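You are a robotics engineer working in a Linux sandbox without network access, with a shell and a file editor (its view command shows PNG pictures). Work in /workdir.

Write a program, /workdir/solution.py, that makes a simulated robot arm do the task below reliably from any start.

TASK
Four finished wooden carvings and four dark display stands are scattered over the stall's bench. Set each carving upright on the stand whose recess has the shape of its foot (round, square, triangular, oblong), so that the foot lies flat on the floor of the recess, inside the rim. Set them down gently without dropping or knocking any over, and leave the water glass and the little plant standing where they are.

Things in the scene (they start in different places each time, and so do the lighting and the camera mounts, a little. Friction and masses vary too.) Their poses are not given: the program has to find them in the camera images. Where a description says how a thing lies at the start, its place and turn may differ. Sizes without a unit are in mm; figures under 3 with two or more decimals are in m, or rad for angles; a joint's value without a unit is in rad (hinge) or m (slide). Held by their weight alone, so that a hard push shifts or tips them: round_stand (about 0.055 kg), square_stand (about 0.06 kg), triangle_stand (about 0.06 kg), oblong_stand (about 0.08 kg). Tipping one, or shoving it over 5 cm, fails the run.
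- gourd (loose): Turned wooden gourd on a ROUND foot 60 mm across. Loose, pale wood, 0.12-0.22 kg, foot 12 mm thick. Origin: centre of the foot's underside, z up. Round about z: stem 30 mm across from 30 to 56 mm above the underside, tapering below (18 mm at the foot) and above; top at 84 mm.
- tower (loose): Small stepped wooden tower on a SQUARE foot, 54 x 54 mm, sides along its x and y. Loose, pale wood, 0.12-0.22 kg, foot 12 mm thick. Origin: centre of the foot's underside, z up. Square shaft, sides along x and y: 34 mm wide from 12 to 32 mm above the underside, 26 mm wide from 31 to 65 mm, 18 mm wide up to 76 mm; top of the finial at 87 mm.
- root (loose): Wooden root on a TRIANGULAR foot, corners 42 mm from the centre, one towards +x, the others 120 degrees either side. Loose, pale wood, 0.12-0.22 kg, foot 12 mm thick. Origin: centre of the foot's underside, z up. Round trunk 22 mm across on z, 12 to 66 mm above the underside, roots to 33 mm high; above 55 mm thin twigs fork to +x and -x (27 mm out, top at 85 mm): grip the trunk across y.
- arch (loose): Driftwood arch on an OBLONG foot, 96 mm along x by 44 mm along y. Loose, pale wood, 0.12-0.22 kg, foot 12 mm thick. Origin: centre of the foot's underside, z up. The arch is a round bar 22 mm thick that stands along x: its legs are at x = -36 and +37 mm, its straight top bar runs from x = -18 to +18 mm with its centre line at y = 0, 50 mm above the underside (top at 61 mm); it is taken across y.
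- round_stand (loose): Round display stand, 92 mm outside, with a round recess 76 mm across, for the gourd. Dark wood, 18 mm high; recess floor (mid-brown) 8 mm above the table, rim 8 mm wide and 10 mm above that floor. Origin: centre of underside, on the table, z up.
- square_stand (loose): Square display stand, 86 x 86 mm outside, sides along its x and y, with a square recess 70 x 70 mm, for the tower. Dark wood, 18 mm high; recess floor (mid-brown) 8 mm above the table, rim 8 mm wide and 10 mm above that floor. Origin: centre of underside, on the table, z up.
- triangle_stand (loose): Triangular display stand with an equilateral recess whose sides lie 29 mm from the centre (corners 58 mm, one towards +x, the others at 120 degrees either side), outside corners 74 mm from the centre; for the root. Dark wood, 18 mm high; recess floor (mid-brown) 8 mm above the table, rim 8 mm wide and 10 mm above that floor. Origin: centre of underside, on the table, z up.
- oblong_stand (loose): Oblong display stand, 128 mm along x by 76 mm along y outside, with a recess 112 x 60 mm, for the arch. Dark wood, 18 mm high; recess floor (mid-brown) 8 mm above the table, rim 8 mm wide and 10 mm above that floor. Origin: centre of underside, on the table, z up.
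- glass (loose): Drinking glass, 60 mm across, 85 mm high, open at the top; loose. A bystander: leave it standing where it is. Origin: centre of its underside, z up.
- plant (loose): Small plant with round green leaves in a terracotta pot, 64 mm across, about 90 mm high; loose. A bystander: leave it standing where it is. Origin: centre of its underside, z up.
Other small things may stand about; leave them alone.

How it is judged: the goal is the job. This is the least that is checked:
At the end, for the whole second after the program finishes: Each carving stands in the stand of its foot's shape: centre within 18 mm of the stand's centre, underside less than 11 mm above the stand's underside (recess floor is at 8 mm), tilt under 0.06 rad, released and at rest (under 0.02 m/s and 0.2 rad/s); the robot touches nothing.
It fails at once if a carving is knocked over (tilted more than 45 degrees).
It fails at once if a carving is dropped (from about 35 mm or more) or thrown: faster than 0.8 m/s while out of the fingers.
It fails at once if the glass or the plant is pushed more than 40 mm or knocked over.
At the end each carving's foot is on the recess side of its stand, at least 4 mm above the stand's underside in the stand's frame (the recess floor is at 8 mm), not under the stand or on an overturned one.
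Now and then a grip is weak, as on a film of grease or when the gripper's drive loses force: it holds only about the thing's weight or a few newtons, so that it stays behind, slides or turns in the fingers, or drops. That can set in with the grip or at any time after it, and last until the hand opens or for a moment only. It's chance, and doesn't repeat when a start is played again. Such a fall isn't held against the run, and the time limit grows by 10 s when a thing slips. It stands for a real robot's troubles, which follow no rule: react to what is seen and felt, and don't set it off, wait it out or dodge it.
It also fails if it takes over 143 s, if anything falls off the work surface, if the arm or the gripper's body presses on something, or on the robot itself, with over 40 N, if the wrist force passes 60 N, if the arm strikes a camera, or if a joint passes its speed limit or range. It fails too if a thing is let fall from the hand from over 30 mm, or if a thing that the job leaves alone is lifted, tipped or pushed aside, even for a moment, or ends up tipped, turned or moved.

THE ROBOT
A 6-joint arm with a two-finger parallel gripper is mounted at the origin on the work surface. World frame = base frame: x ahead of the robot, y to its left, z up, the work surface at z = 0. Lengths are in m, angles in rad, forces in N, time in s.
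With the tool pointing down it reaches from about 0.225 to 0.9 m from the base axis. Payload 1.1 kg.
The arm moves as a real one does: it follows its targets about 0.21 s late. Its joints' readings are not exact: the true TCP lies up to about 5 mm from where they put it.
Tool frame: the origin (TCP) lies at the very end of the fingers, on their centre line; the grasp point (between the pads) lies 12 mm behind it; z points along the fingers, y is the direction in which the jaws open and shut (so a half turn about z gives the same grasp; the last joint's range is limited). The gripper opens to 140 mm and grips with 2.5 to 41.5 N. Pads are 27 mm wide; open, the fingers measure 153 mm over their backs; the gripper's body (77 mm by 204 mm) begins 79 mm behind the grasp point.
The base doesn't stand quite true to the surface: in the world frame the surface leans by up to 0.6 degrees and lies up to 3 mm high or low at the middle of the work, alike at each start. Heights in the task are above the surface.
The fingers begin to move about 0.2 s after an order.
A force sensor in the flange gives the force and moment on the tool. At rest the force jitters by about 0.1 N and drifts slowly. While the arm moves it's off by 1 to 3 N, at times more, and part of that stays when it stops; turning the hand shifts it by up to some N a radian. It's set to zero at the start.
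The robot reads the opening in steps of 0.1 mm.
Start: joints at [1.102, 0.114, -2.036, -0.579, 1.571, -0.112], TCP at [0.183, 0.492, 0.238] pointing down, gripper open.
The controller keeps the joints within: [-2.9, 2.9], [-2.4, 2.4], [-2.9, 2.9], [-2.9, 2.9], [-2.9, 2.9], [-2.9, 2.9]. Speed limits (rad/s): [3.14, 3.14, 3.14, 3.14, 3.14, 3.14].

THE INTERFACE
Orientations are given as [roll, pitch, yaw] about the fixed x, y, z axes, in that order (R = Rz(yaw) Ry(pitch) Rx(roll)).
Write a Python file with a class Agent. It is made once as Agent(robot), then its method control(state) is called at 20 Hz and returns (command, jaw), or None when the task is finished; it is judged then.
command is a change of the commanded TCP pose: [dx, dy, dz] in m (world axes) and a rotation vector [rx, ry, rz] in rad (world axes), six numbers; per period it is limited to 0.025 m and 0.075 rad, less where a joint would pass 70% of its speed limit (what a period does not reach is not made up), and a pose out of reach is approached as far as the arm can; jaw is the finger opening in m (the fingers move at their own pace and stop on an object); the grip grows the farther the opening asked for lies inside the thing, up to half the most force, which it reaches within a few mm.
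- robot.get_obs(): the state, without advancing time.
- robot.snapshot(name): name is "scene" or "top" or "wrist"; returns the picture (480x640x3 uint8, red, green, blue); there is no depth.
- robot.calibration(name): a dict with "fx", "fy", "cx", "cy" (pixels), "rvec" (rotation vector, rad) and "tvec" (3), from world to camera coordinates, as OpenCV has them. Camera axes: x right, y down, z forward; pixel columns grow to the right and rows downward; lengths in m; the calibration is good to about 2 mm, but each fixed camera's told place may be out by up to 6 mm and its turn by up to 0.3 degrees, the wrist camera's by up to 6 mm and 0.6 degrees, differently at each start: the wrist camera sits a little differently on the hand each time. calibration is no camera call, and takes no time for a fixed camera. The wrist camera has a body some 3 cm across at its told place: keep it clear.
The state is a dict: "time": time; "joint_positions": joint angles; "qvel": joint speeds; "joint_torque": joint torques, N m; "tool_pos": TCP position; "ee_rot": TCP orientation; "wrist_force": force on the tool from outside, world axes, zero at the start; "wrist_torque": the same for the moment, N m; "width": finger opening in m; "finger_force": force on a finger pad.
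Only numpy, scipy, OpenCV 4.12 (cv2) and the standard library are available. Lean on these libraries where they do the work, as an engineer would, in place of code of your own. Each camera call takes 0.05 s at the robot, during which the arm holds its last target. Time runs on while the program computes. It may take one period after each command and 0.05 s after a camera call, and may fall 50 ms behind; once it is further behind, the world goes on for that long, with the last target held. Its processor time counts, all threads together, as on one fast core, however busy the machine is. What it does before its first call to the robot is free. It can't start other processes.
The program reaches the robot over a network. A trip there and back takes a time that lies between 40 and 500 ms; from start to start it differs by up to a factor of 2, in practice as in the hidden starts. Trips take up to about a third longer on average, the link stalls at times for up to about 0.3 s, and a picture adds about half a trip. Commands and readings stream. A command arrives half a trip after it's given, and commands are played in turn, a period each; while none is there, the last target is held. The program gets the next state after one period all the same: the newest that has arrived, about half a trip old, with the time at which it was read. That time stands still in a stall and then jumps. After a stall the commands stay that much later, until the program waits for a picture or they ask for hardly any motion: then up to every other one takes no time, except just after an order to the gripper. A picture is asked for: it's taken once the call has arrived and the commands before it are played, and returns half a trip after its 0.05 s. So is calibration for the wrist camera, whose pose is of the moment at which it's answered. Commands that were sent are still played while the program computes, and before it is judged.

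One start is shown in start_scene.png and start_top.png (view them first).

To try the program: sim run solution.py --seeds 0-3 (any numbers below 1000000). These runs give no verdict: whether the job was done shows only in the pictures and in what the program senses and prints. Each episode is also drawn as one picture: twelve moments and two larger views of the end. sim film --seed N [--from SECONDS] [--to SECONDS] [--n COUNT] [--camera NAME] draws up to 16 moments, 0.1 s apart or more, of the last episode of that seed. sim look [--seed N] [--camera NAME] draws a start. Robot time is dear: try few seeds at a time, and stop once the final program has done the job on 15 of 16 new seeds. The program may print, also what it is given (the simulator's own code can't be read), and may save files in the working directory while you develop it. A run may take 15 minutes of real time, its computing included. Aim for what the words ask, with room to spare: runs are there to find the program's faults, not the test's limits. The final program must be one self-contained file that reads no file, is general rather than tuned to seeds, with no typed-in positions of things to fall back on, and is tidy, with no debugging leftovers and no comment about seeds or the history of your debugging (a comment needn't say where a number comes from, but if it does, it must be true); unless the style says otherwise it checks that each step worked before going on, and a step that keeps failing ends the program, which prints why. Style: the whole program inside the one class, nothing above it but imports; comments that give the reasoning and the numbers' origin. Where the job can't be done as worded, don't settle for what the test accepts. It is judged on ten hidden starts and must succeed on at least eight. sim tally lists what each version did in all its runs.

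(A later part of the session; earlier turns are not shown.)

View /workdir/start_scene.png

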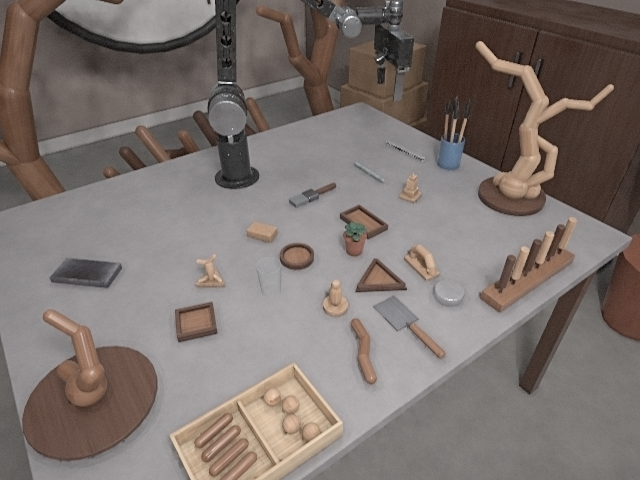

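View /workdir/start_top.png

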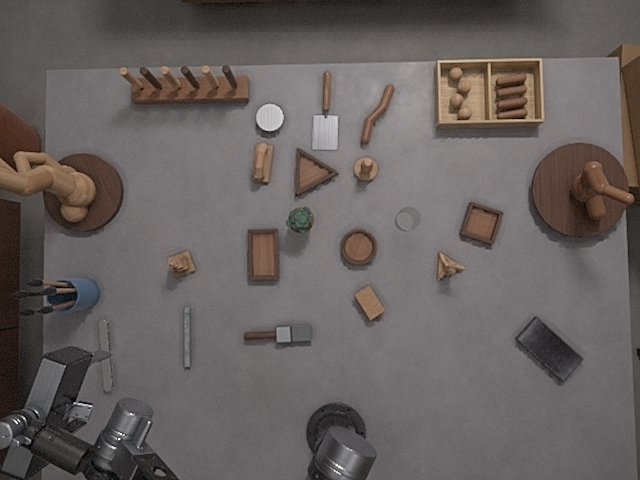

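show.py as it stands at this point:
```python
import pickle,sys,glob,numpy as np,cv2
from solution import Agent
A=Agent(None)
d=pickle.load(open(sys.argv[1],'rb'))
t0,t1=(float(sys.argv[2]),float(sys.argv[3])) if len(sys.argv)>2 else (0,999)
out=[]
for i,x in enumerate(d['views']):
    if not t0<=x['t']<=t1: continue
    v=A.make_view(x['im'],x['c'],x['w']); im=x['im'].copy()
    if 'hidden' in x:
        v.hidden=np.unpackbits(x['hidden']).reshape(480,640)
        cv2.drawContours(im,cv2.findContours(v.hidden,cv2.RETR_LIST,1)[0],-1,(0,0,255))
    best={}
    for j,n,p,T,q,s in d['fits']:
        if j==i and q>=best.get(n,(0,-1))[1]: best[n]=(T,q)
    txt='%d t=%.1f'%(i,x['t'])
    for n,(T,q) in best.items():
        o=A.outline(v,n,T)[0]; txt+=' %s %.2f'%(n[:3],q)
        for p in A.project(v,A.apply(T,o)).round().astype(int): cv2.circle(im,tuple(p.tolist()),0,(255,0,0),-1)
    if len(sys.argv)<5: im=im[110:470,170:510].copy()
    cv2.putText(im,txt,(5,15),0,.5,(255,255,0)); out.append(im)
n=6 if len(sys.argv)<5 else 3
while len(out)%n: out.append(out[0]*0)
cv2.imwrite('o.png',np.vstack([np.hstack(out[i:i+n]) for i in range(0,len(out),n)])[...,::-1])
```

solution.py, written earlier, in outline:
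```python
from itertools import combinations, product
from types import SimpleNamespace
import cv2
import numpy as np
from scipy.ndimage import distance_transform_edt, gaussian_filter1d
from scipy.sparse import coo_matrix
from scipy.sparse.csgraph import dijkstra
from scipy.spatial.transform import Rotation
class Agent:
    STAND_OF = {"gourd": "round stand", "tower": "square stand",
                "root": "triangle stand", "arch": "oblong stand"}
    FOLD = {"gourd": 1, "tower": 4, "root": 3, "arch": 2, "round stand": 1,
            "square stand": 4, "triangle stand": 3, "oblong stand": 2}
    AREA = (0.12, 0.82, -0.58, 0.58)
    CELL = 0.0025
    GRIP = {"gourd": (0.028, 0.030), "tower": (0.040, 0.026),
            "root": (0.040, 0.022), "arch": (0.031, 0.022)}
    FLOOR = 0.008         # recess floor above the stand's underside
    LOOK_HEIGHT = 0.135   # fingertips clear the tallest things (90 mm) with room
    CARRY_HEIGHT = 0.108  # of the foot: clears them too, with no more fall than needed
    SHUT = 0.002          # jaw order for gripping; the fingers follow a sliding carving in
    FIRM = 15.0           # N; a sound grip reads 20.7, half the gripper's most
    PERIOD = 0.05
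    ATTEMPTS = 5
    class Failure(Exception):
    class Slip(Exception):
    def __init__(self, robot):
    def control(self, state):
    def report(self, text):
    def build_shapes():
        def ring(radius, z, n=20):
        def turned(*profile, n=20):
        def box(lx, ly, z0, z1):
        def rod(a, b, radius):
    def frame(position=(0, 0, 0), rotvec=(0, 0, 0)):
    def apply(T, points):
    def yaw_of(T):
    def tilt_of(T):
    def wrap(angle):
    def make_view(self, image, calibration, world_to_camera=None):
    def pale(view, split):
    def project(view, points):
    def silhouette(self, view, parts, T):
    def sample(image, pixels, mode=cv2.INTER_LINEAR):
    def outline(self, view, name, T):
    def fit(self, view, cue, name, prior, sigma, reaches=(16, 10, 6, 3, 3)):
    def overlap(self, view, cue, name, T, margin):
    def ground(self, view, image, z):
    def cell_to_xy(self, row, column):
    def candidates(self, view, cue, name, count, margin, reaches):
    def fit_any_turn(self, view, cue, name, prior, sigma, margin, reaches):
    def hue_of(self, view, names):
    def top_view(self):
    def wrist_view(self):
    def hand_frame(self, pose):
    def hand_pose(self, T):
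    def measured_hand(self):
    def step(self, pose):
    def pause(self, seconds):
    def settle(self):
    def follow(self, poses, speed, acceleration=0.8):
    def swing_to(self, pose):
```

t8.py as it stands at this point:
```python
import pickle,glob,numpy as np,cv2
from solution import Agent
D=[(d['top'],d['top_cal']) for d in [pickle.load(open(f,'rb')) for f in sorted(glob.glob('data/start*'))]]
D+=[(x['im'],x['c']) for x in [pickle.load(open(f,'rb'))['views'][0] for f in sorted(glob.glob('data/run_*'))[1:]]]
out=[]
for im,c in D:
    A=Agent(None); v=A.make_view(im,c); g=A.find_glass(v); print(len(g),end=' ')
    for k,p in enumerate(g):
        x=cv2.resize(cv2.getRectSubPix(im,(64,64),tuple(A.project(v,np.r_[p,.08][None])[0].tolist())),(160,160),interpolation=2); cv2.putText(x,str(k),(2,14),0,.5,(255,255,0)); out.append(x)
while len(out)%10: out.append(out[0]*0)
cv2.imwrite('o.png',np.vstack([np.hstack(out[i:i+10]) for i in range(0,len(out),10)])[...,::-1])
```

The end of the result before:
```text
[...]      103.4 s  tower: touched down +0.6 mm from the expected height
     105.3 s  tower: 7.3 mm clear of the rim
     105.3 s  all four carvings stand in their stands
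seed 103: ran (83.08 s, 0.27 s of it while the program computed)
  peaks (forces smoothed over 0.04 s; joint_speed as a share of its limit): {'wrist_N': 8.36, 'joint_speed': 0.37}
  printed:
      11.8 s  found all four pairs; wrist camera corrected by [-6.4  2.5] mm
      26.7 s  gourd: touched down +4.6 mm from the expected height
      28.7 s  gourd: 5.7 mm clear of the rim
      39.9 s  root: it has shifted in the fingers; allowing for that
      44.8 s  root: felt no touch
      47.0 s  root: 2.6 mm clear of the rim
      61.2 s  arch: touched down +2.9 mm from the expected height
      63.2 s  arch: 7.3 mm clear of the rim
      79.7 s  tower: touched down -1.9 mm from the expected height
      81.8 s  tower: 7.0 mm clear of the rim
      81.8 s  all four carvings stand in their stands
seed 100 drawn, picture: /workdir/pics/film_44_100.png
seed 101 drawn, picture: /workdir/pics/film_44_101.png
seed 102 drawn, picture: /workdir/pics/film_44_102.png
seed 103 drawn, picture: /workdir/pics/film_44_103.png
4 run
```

```bash
cd /workdir; python3 show.py data/run_3746791488.pkl 94 110 full; cp o.png o1.png; python3 mkdev.py 1; sim run dev.py --seeds 100; sim film --seed 102 --from 86 --to 93 --n 8 --camera wrist; sim film --seed 103 --from 34 --to 47 --n 12 --camera wrist
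```

View /workdir/o1.png

```text
seed 100: ran (81.13 s, 0.38 s of it while the program computed)
  peaks (forces smoothed over 0.04 s; joint_speed as a share of its limit): {'wrist_N': 38.52, 'joint_speed': 0.48}
  printed:
      11.2 s  found all four pairs; wrist camera corrected by [-5.6  2.7] mm
      12.9 s     see tower iou 0.96 q 0.97 z 0.2 split 0.488
      16.5 s     hold [0.2 3.9 3.4] [ 0.001  0.008 -0.008] q=0.91 w=25.9 f=20.7
      17.4 s     hold [0.7 3.9 4.1] [ 0.001  0.012 -0.009] q=0.93 w=25.9 f=20.7
      18.7 s     hold [-0.   3.9  3.1] [ 0.002  0.012 -0.005] q=0.92 w=25.9 f=20.7
      20.8 s     hold [-0.4  3.9  3.2] [ 0.002  0.016 -0.012] q=0.91 w=25.9 f=20.7
      20.8 s     stand 2.5 q 0.99
      22.9 s     hold [0.3 4.3 4.8] [-0.     0.02  -0.014] q=0.89 w=25.9 f=20.7
      22.9 s     stand 4.0 q 0.93
      22.9 s  tower: its stand has moved; allowing for that
      25.6 s  tower: felt no touch
      27.6 s     see tower iou 0.96 q 0.98 z 5.5 split 0.488
      27.6 s     see tower iou 0.89 q 0.82 z 7.8 split 0.488
      27.6 s     stand 2.1 q 0.99
      27.6 s  tower: 2.8 mm clear of the rim
      29.4 s     see root iou 0.95 q 0.69 z 0.1 split 0.488
      32.7 s     hold [0.7 3.6 1.9] [-0.001  0.001  0.009] q=0.89 w=21.5 f=20.8
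      33.5 s     hold [0.7 3.6 1.6] [-0.002  0.003  0.011] q=0.88 w=21.5 f=20.7
      34.8 s     hold [0.1 3.5 0.5] [-0.003  0.003  0.012] q=0.88 w=21.5 f=20.7
      36.9 s     hold [0.1 3.5 0.6] [-0.002  0.003  0.009] q=0.87 w=21.5 f=20.7
      36.9 s     stand 1.3 q 0.93
      39.0 s     hold [0.9 3.5 2.2] [-0.004  0.003  0.002] q=0.88 w=21.5 f=20.7
      39.0 s     stand 0.2 q 0.88
      40.4 s  root: touched down +7.3 mm from the expected height
      42.4 s     see root iou 0.96 q 0.70 z 19.6 split 0.488
      42.4 s     stand 1.4 q 0.82
      42.4 s  root: 4.6 mm clear of the rim
      44.5 s     see arch iou 0.81 q 0.59 z 0.1 split 0.488
      49.8 s     hold [ 2.4  3.6 16.3] [ 0.008 -0.001 -0.003] q=0.85 w=20.7 f=27.4
      52.8 s     hold [ 2.6  3.9 16.4] [ 0.016 -0.001 -0.008] q=0.84 w=20.7 f=26.3
      54.1 s     hold [ 2.1  3.7 15.4] [ 0.017 -0.001 -0.006] q=0.82 w=20.7 f=26.3
      56.4 s     hold [ 2.   4.  16.7] [ 0.015  0.    -0.005] q=0.80 w=20.7 f=25.8
      56.4 s     stand 0.9 q 0.85
      58.6 s     hold [ 2.2  3.8 16.7] [ 0.013 -0.001 -0.001] q=0.81 w=20.7 f=25.8
      58.6 s     stand 0.0 q 0.67
      60.0 s  arch: touched down +7.4 mm from the expected height
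      62.0 s     see arch iou 0.94 q 0.89 z 34.3 split 0.488
      62.0 s     stand 0.0 q 0.72
      62.0 s  arch: -0.3 mm clear of the rim
      62.8 s     see arch iou 0.93 q 0.88 z 35.1 split 0.488
      62.9 s     see arch iou 0.93 q 0.88 z 35.4 split 0.488
      62.9 s     stand 6.6 q 0.80
      62.9 s  arch: 5.6 mm clear of the rim
      66.7 s     see gourd iou 0.96 q 1.00 z -0.3 split 0.488
      70.1 s     hold [-0.2  3.6 -3.4] [-0.002 -0.002 -0.001] q=0.96 w=29.5 f=20.8
      70.9 s     hold [-0.   3.7 -3.8] [-0.001 -0.007 -0.005] q=0.97 w=29.5 f=20.7
      72.3 s     hold [-0.7  3.6 -4.6] [-0.001 -0.004 -0.002] q=0.97 w=29.5 f=20.7
      74.4 s     hold [-0.9  3.7 -4.3] [ 0.001 -0.004  0.001] q=0.97 w=29.5 f=20.7
      74.4 s     stand 1.4 q 1.00
      76.5 s     hold [-0.4  3.7 -3.7] [ 0.    -0.002  0.   ] q=0.98 w=29.5 f=20.7
      76.5 s     stand 0.0 q 0.72
      77.8 s  gourd: touched down +12.6 mm from the expected height
      79.7 s     see gourd iou 0.98 q 1.00 z 16.0 split 0.488
      79.7 s     see gourd iou 0.94 q 0.89 z 8.5 split 0.488
      79.7 s     stand 2.1 q 0.93
      79.7 s  gourd: 3.1 mm clear of the rim
      79.7 s  all four carvings stand in their stands
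    /workdir/data/run_4139876517.pkl
seed 100 drawn, picture: /workdir/pics/film_45_100.png
1 run
picture: /workdir/pics/part_5_102.png
picture: /workdir/pics/part_6_103.png
```

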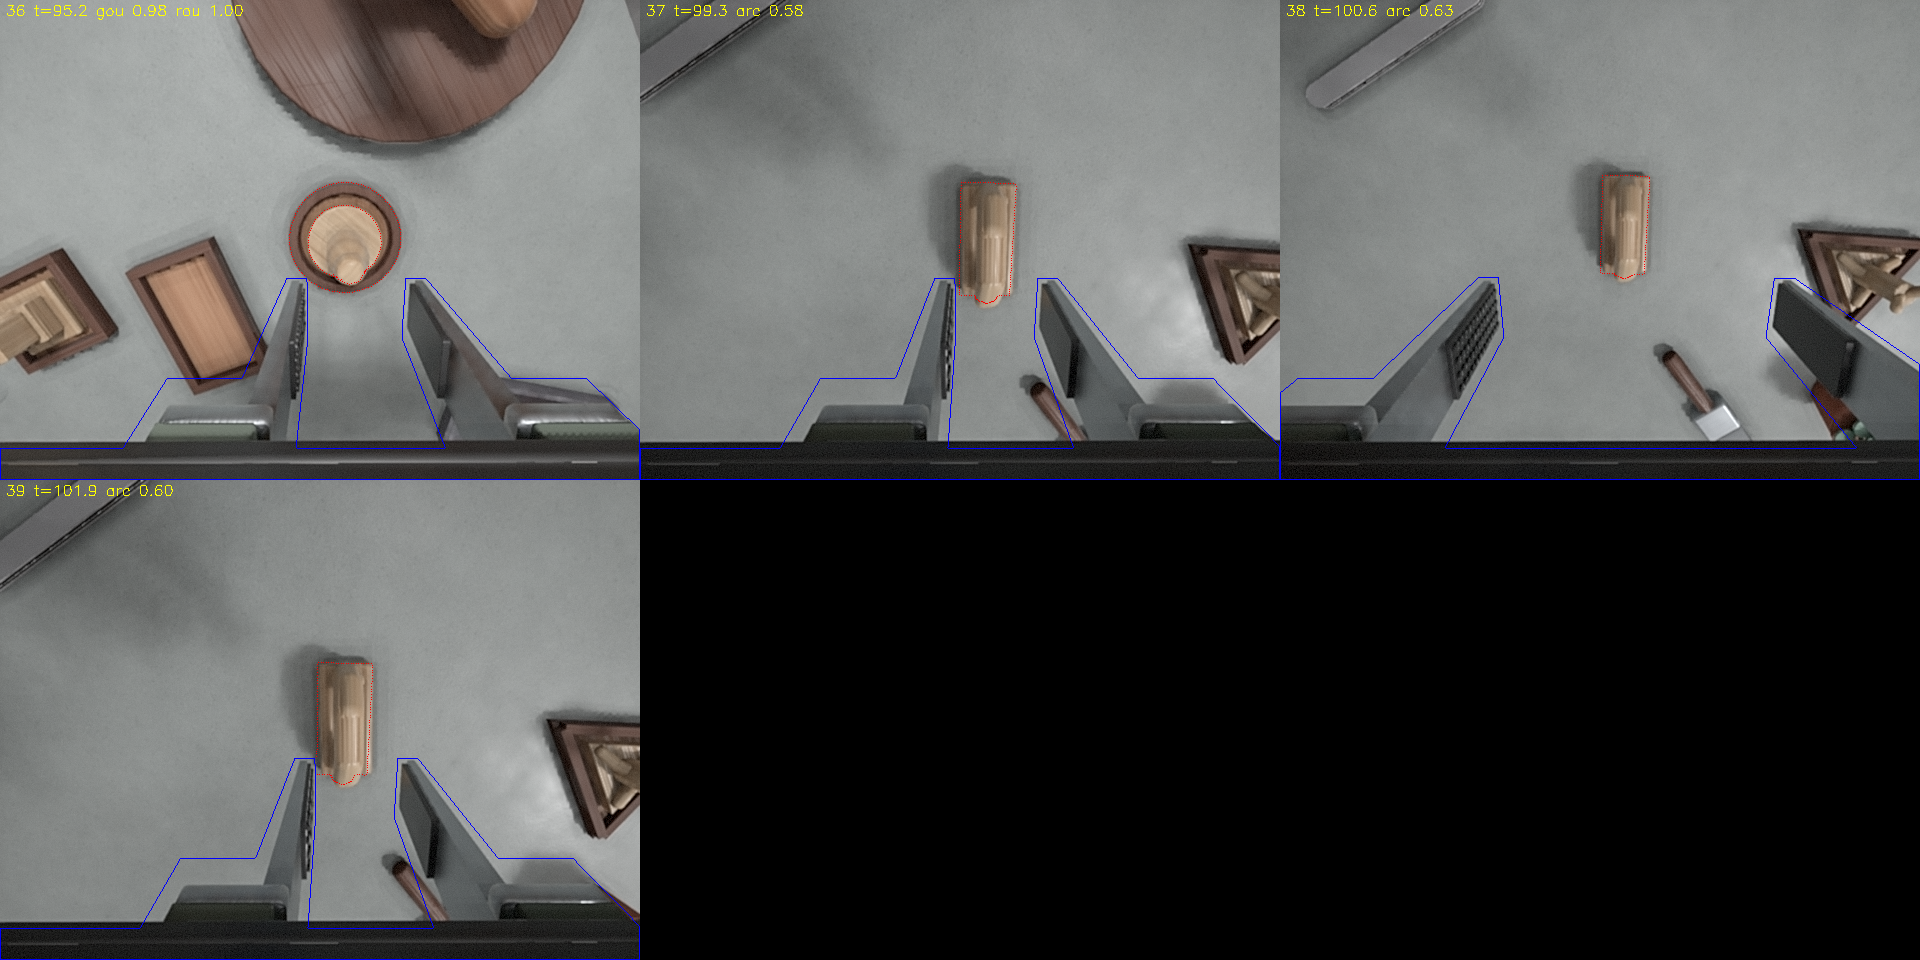

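```bash
cd /workdir; python3 show.py data/run_4139876517.pkl 1 12 full; cat > t9.py <<'E'
import pickle,glob,numpy as np,cv2
from solution import Agent
A=Agent(None)
for f in sorted(glob.glob('data/run_*'))[1:]:
    d=pickle.load(open(f,'rb'))
    print(f[-8:],[(n[:3],round(T[2,3]*1000,1),round(float(q),2)) for j,n,p,T,q,s in d['fits'] if 0<j<8 and 'stand' in n and s[0]==.02].__repr__().replace('np.float64',''))
d=pickle.load(open('data/run_3746791488.pkl','rb'));x=d['views'][37];v=A.make_view(x['im'],x['c'],x['w']);print(x['split'])
w=np.s_[160:330,280:420]
o=[x['im'][w][...,::-1],cv2.cvtColor((v.wood[...,0]*255).astype(np.uint8),8)[w],cv2.cvtColor((A.pale(v,x['split'])[...,0]*255).astype(np.uint8),8)[w],cv2.applyColorMap(np.clip((v.hue-.2)/.6*255,0,255).astype(np.uint8),2)[w]]
cv2.imwrite('o1.png',cv2.resize(np.hstack(o),None,fx=3,fy=3))
print([(j,T[2,3],q) for j,n,p,T,q,s in d['fits'] if j>=37 and q>.5])
E
python3 t9.py
```

View /workdir/o.png

View /workdir/o1.png

View /workdir/pics/part_5_102.png

View /workdir/pics/part_6_103.png

```text
4605.pkl [('tri', (-4.1), 0.93), ('tri', (-5.2), 0.96), ('obl', (-3.5), 1.0), ('squ', (-3.4), 0.99), ('rou', (-8.2), 1.0)]
2975.pkl [('rou', (-1.9), 1.0), ('rou', (-0.4), 1.0), ('squ', (0.6), 1.0), ('obl', (2.3), 1.0), ('tri', (2.1), 0.93)]
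1456.pkl [('tri', (-5.5), 0.94), ('tri', (-5.1), 0.94), ('rou', (-6.7), 1.0), ('squ', (-4.8), 0.99), ('obl', (-4.3), 1.0)]
0738.pkl [('obl', (-0.9), 1.0), ('obl', (0.4), 1.0), ('rou', (-3.1), 1.0), ('squ', (-2.4), 0.99), ('tri', (-0.7), 0.94)]
7584.pkl [('tri', (-1.5), 0.92), ('tri', (-1.3), 0.92), ('obl', (0.8), 0.99), ('rou', (-4.2), 0.99), ('squ', (-1.8), 0.98)]
8991.pkl [('obl', (-2.6), 0.99), ('obl', (-1.3), 1.0), ('squ', (-2.0), 1.0), ('tri', (-1.0), 0.93), ('rou', (-4.0), 1.0)]
8232.pkl [('squ', (-3.7), 1.0), ('squ', (-2.5), 0.99), ('rou', (-5.1), 0.99), ('tri', (-3.4), 0.93), ('obl', (-8.0), 0.99)]
5548.pkl [('obl', (-2.6), 0.99), ('obl', (-1.3), 1.0), ('squ', (-2.0), 1.0), ('tri', (-1.1), 0.93), ('rou', (-4.0), 1.0)]
8795.pkl [('obl', (-4.0), 1.0), ('obl', (-4.2), 1.0), ('rou', (-7.0), 1.0), ('tri', (-5.5), 0.94), ('squ', (-4.3), 1.0)]
1012.pkl [('tri', (-2.1), 0.92), ('tri', (-3.3), 0.76), ('rou', (-7.2), 0.98), ('squ', (-4.4), 0.99), ('obl', (-3.6), 0.87)]
6410.pkl [('rou', (-5.8), 1.0), ('rou', (-4.2), 0.99), ('tri', (0.7), 0.92), ('obl', (-0.1), 0.84), ('squ', (-1.6), 0.99)]
7941.pkl [('rou', (-4.2), 1.0), ('rou', (-4.0), 1.0), ('tri', (-5.5), 0.95), ('obl', (-2.6), 0.86), ('squ', (-2.4), 0.99)]
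1144.pkl [('rou', (-8.7), 1.0), ('rou', (-7.5), 1.0), ('tri', (-7.5), 0.92), ('obl', (-5.0), 1.0), ('squ', (-4.5), 1.0)]
5693.pkl [('tri', (-5.7), 0.92), ('tri', (-7.1), 0.93), ('rou', (-5.0), 1.0), ('squ', (-4.7), 1.0), ('obl', (-1.1), 1.0)]
3705.pkl [('rou', (-8.4), 1.0), ('rou', (-7.2), 1.0), ('tri', (-3.9), 0.94), ('squ', (-5.3), 0.99), ('obl', (-4.0), 1.0)]
0472.pkl [('rou', (-9.0), 1.0), ('rou', (-9.0), 1.0), ('obl', (-5.7), 0.99), ('squ', (-8.0), 1.0), ('tri', (-8.9), 0.93)]
3597.pkl [('obl', (-4.8), 1.0), ('obl', (-4.9), 1.0), ('squ', (-8.3), 1.0), ('rou', (-8.1), 1.0), ('tri', (-6.5), 0.95)]
2328.pkl [('rou', (-6.0), 0.99), ('rou', (-4.4), 1.0), ('squ', (-1.7), 0.99), ('obl', (0.2), 1.0), ('tri', (-4.6), 0.95)]
1488.pkl [('tri', (-2.9), 0.93), ('tri', (-3.7), 0.95), ('squ', (-3.2), 1.0), ('obl', (-2.3), 1.0), ('rou', (-6.6), 1.0)]
6517.pkl [('obl', (-2.6), 0.99), ('obl', (-29.3), 0.78), ('tri', (-3.4), 0.81), ('squ', (-3.8), 0.92), ('rou', (-5.7), 0.91)]
0.4167272001504898
[(37, np.float64(-0.003346952711595079), np.float64(0.581081081081081)), (38, np.float64(-0.00034938723630719267), np.float64(0.6299212598425197)), (39, np.float64(-0.0033519991153202586), np.float64(0.5985915492957746)), (39, np.float64(-0.0033249731144128483), np.float64(0.5454545454545454))]
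```

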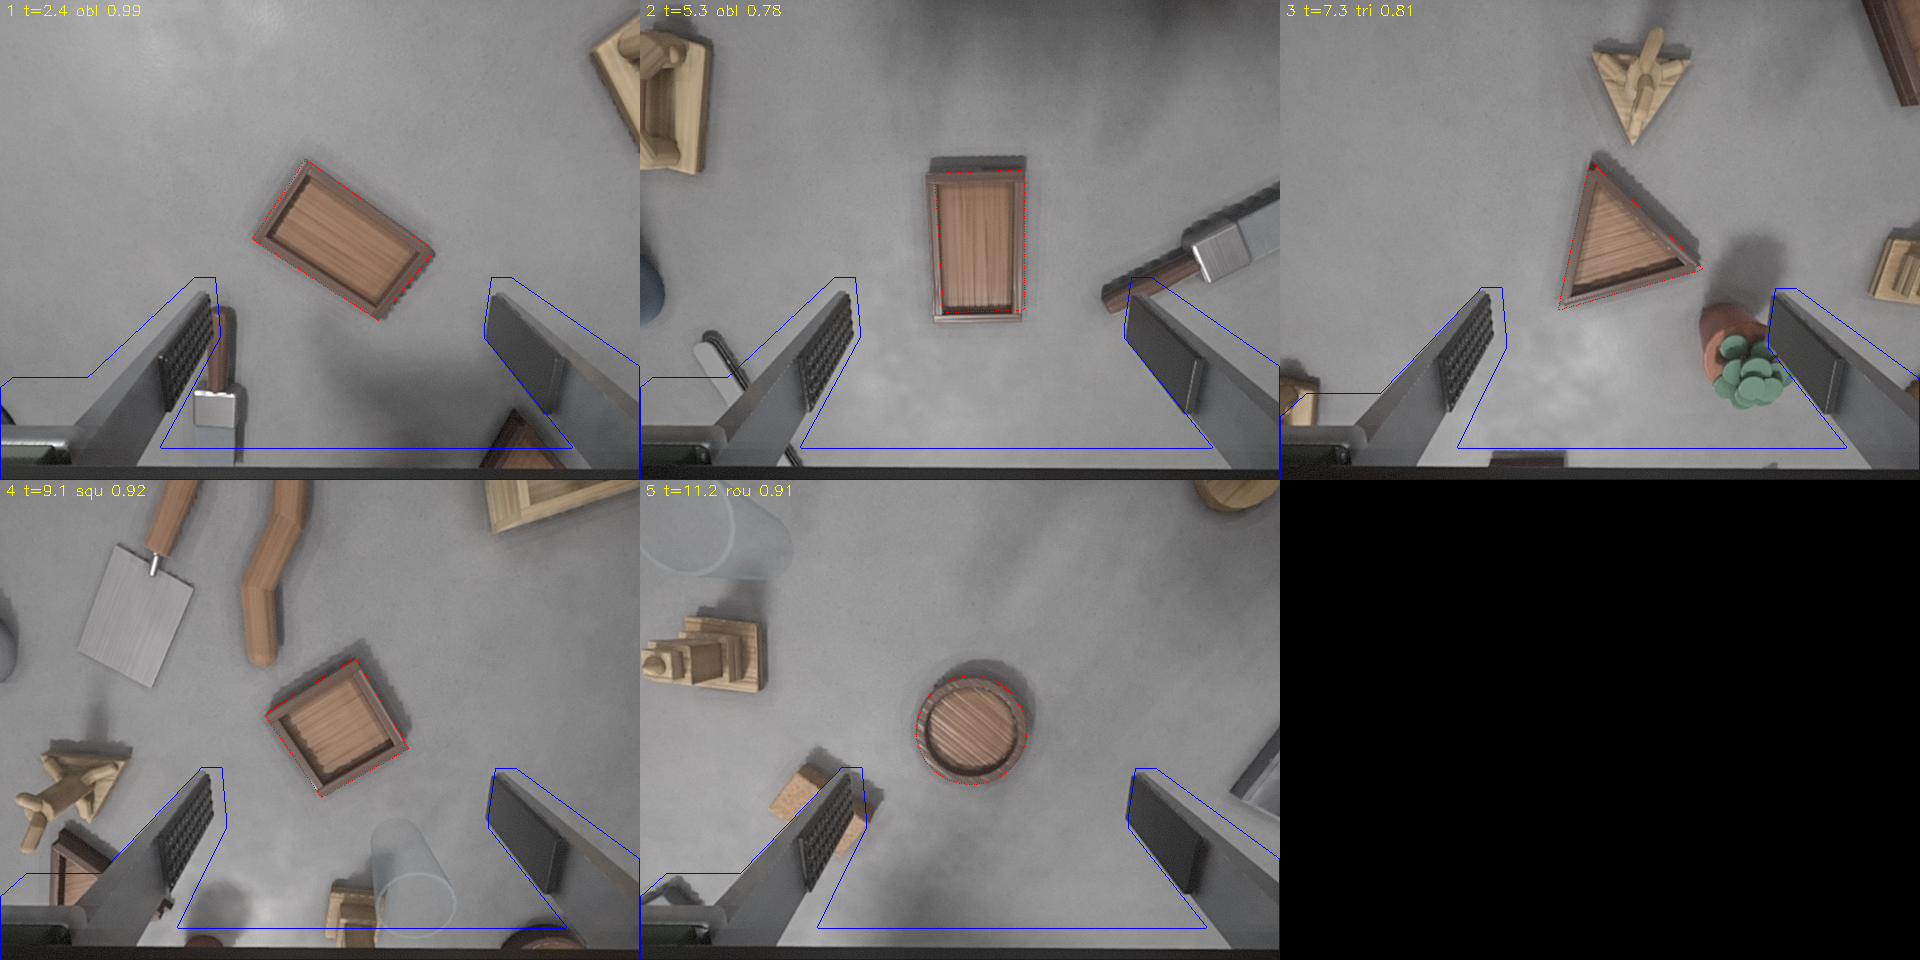

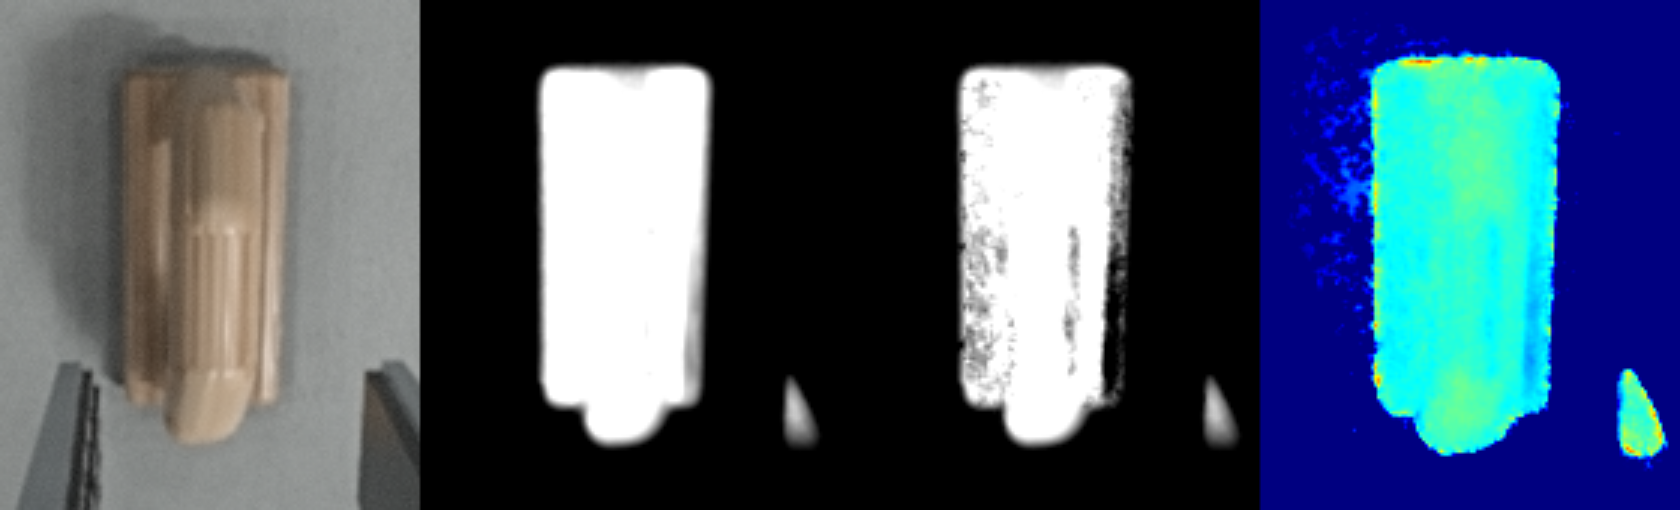

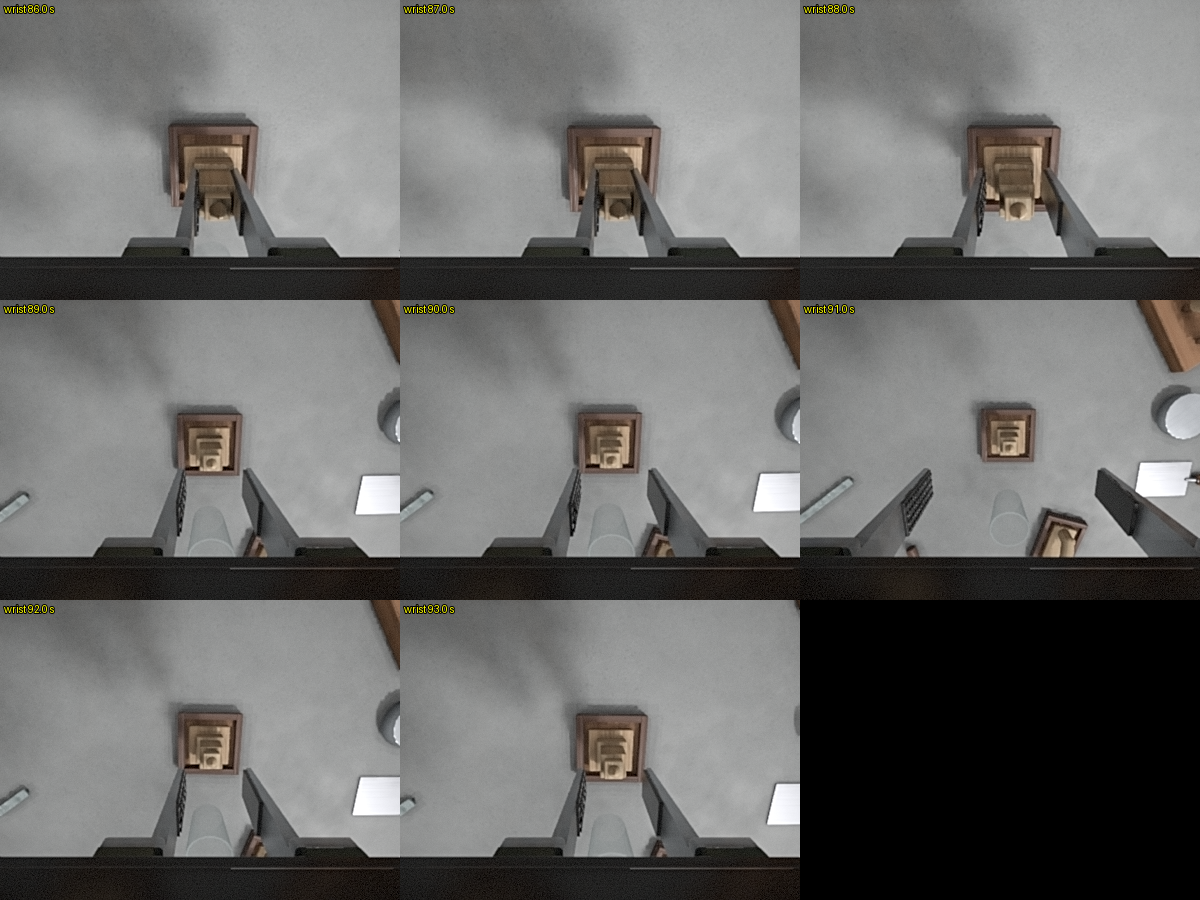

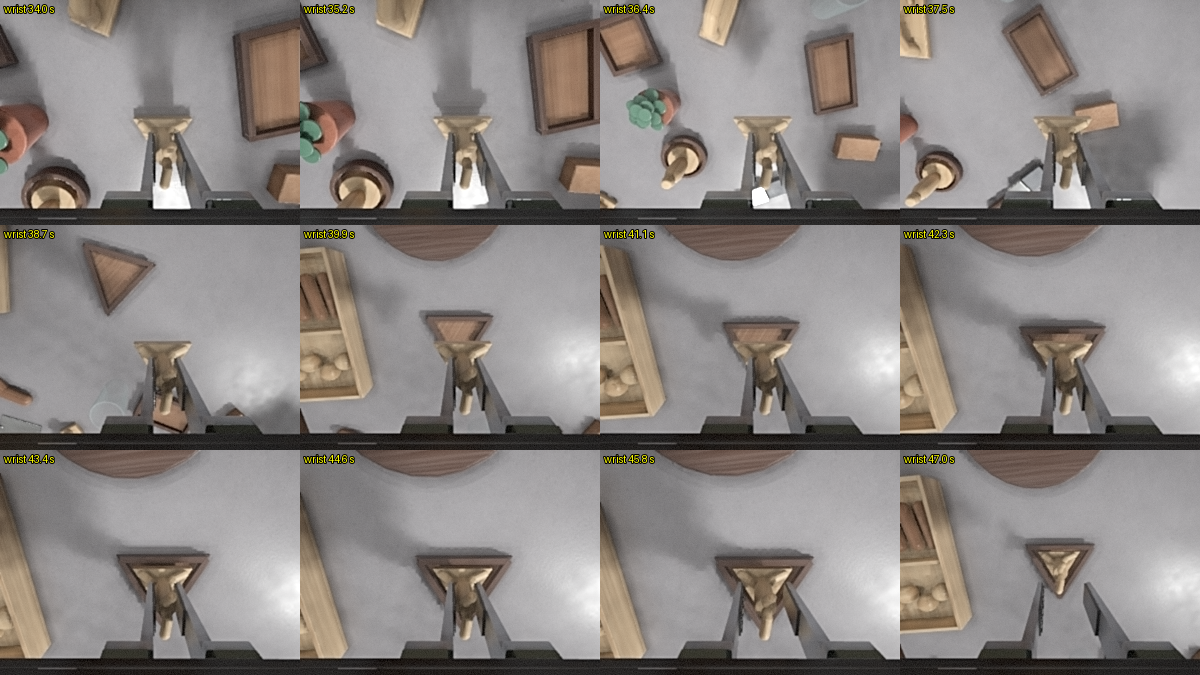

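```bash
cd /workdir; sim run dev.py --seeds 102-103 | grep -E 'seed|tower|root|pkl|see' ; cat > r1.py <<'E'
import pickle,glob,numpy as np,cv2,sys
from solution import Agent
A=Agent(None)
R=[]
for f in sorted(glob.glob('data/run_*'))[1:]:
    d=pickle.load(open(f,'rb'))
    for j,n,p,T,q,s in d['fits']:
        if 0<j<8 and 'stand' in n and s[0]==.02: R.append((f,d['views'][j],n,p))
for lo,w in [(.04,.18),(.03,.10),(.025,.07),(.02,.05)]:
    o=[]
    for f,x,n,p in R:
        v=A.make_view(x['im'],x['c'],x['w']); v.hidden=np.unpackbits(x['hidden']).reshape(480,640)
        warm=v.wood[...,1]/(v.light+.1); v.wood[...,0]=np.clip((warm-lo)/w,0,1)
        T,q=A.fit(v,v.wood,n,p,(0.02,0.02,0.01,0.005,0.005,0.2),(26,16,8,4,3)); o.append((q,T[2,3]*1000,n))
    q=np.array([e[0] for e in o]); z=np.array([e[1] for e in o])
    print(lo,w,np.sort(q)[:8].round(2),np.sort(z)[:4].round(1),np.sort(z)[-3:].round(1),{n[:3]:round(float(np.median([e[1] for e in o if e[2]==n])),1) for n in A.STAND_OF.values()})
E
python3 r1.py
```

```text
seed 102: ran (86.12 s, 0.38 s of it while the program computed)
      13.6 s     see arch iou 0.97 q 0.97 z 0.4 split 0.465
      29.8 s     see arch iou 0.97 q 0.99 z 6.3 split 0.465
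      29.8 s     see arch iou 0.96 q 0.98 z 7.8 split 0.465
      31.6 s     see root iou 0.96 q 0.76 z 0.3 split 0.465
      45.8 s  root: touched down +0.4 mm from the expected height
      47.7 s     see root iou 0.94 q 0.74 z 7.5 split 0.465
      47.7 s     see root iou 0.93 q 0.77 z 8.0 split 0.465
      47.7 s  root: 6.4 mm clear of the rim
      49.7 s     see gourd iou 0.98 q 0.97 z 0.4 split 0.465
      64.1 s     see gourd iou 0.97 q 1.00 z 7.8 split 0.465
      64.1 s     see gourd iou 0.97 q 0.99 z 8.0 split 0.465
      67.0 s     see tower iou 0.97 q 1.00 z -0.0 split 0.465
      79.8 s  tower: touched down +0.6 mm from the expected height
      81.9 s     see tower iou 0.91 q 0.98 z 1.3 split 0.465
      81.9 s     see tower iou 0.79 q 0.69 z 7.7 split 0.465
      82.2 s     see tower iou 0.90 q 0.97 z 2.4 split 0.465
      82.2 s     see tower iou 0.78 q 0.68 z 7.7 split 0.465
      83.4 s     see tower iou 0.90 q 0.96 z 6.3 split 0.465
      83.4 s     see tower iou 0.55 q 0.35 z 8.7 split 0.465
      83.4 s     see tower iou 0.04 q 0.00 z 9.5 split 0.465
      83.4 s     see tower iou 0.54 q 0.87 z 9.6 split 0.465
      84.7 s     see tower iou 0.92 q 0.96 z 0.7 split 0.465
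      84.7 s     see tower iou 0.80 q 0.68 z 7.7 split 0.465
    Stopped: the tower does not show as standing; it may have toppled
    /workdir/data/run_4394617030.pkl
seed 103: ran (90.02 s, 0.33 s of it while the program computed)
      13.6 s     see gourd iou 0.97 q 1.00 z 0.2 split 0.513
      28.5 s     see gourd iou 0.98 q 1.00 z 15.4 split 0.513
      28.5 s     see gourd iou 0.97 q 0.97 z 8.4 split 0.513
      30.2 s     see root iou 0.95 q 0.71 z 0.2 split 0.513
      39.8 s  root: it has shifted in the fingers; allowing for that
      44.7 s  root: felt no touch
      46.8 s     see root iou 0.95 q 0.70 z 8.7 split 0.513
      46.8 s     see root iou 0.95 q 0.70 z 8.0 split 0.513
      46.8 s  root: 2.6 mm clear of the rim
      49.1 s     see arch iou 0.94 q 0.89 z 0.3 split 0.513
      55.8 s     see arch iou 0.95 q 0.97 z 5.3 split 0.513
      55.8 s     see arch iou 0.93 q 0.89 z 0.3 split 0.513
      56.1 s     see arch iou 0.95 q 0.97 z 5.6 split 0.513
      56.1 s     see arch iou 0.94 q 0.87 z 0.3 split 0.513
      70.6 s     see arch iou 0.95 q 0.91 z 14.0 split 0.513
      70.6 s     see arch iou 0.92 q 0.83 z 8.4 split 0.513
      73.4 s     see tower iou 0.97 q 0.99 z 0.2 split 0.513
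      86.7 s  tower: touched down -1.8 mm from the expected height
      88.6 s     see tower iou 0.96 q 0.98 z 10.0 split 0.513
      88.6 s     see tower iou 0.96 q 0.98 z 8.1 split 0.513
      88.6 s  tower: 6.6 mm clear of the rim
    /workdir/data/run_4404720250.pkl
seed 102 drawn, picture: /workdir/pics/film_47_102.png
seed 103 drawn, picture: /workdir/pics/film_47_103.png
0.04 0.18 [0.71 0.76 0.78 0.81 0.84 0.86 0.87 0.87] [-29.3 -10.8  -9.5  -9.3] [0.8 2.1 2.3] {'rou': -6.3, 'squ': -3.6, 'tri': -4.0, 'obl': -2.6}
0.03 0.1 [0.92 0.92 0.92 0.92 0.92 0.93 0.93 0.93] [-8.  -7.1 -6.5 -6.5] [3.1 4.5 5.2] {'rou': -4.0, 'squ': -1.8, 'tri': -0.5, 'obl': -0.5}
0.025 0.07 [0.86 0.91 0.91 0.92 0.92 0.92 0.92 0.92] [-6.5 -5.5 -5.2 -5.2] [4.9 5.4 6.6] {'rou': -2.5, 'squ': -0.2, 'tri': 1.2, 'obl': 0.8}
0.02 0.05 [0.91 0.91 0.91 0.92 0.92 0.92 0.92 0.92] [-5.  -3.9 -3.7 -3.6] [6.6 6.7 8.3] {'rou': -0.8, 'squ': 1.4, 'tri': 2.8, 'obl': 2.0}
```

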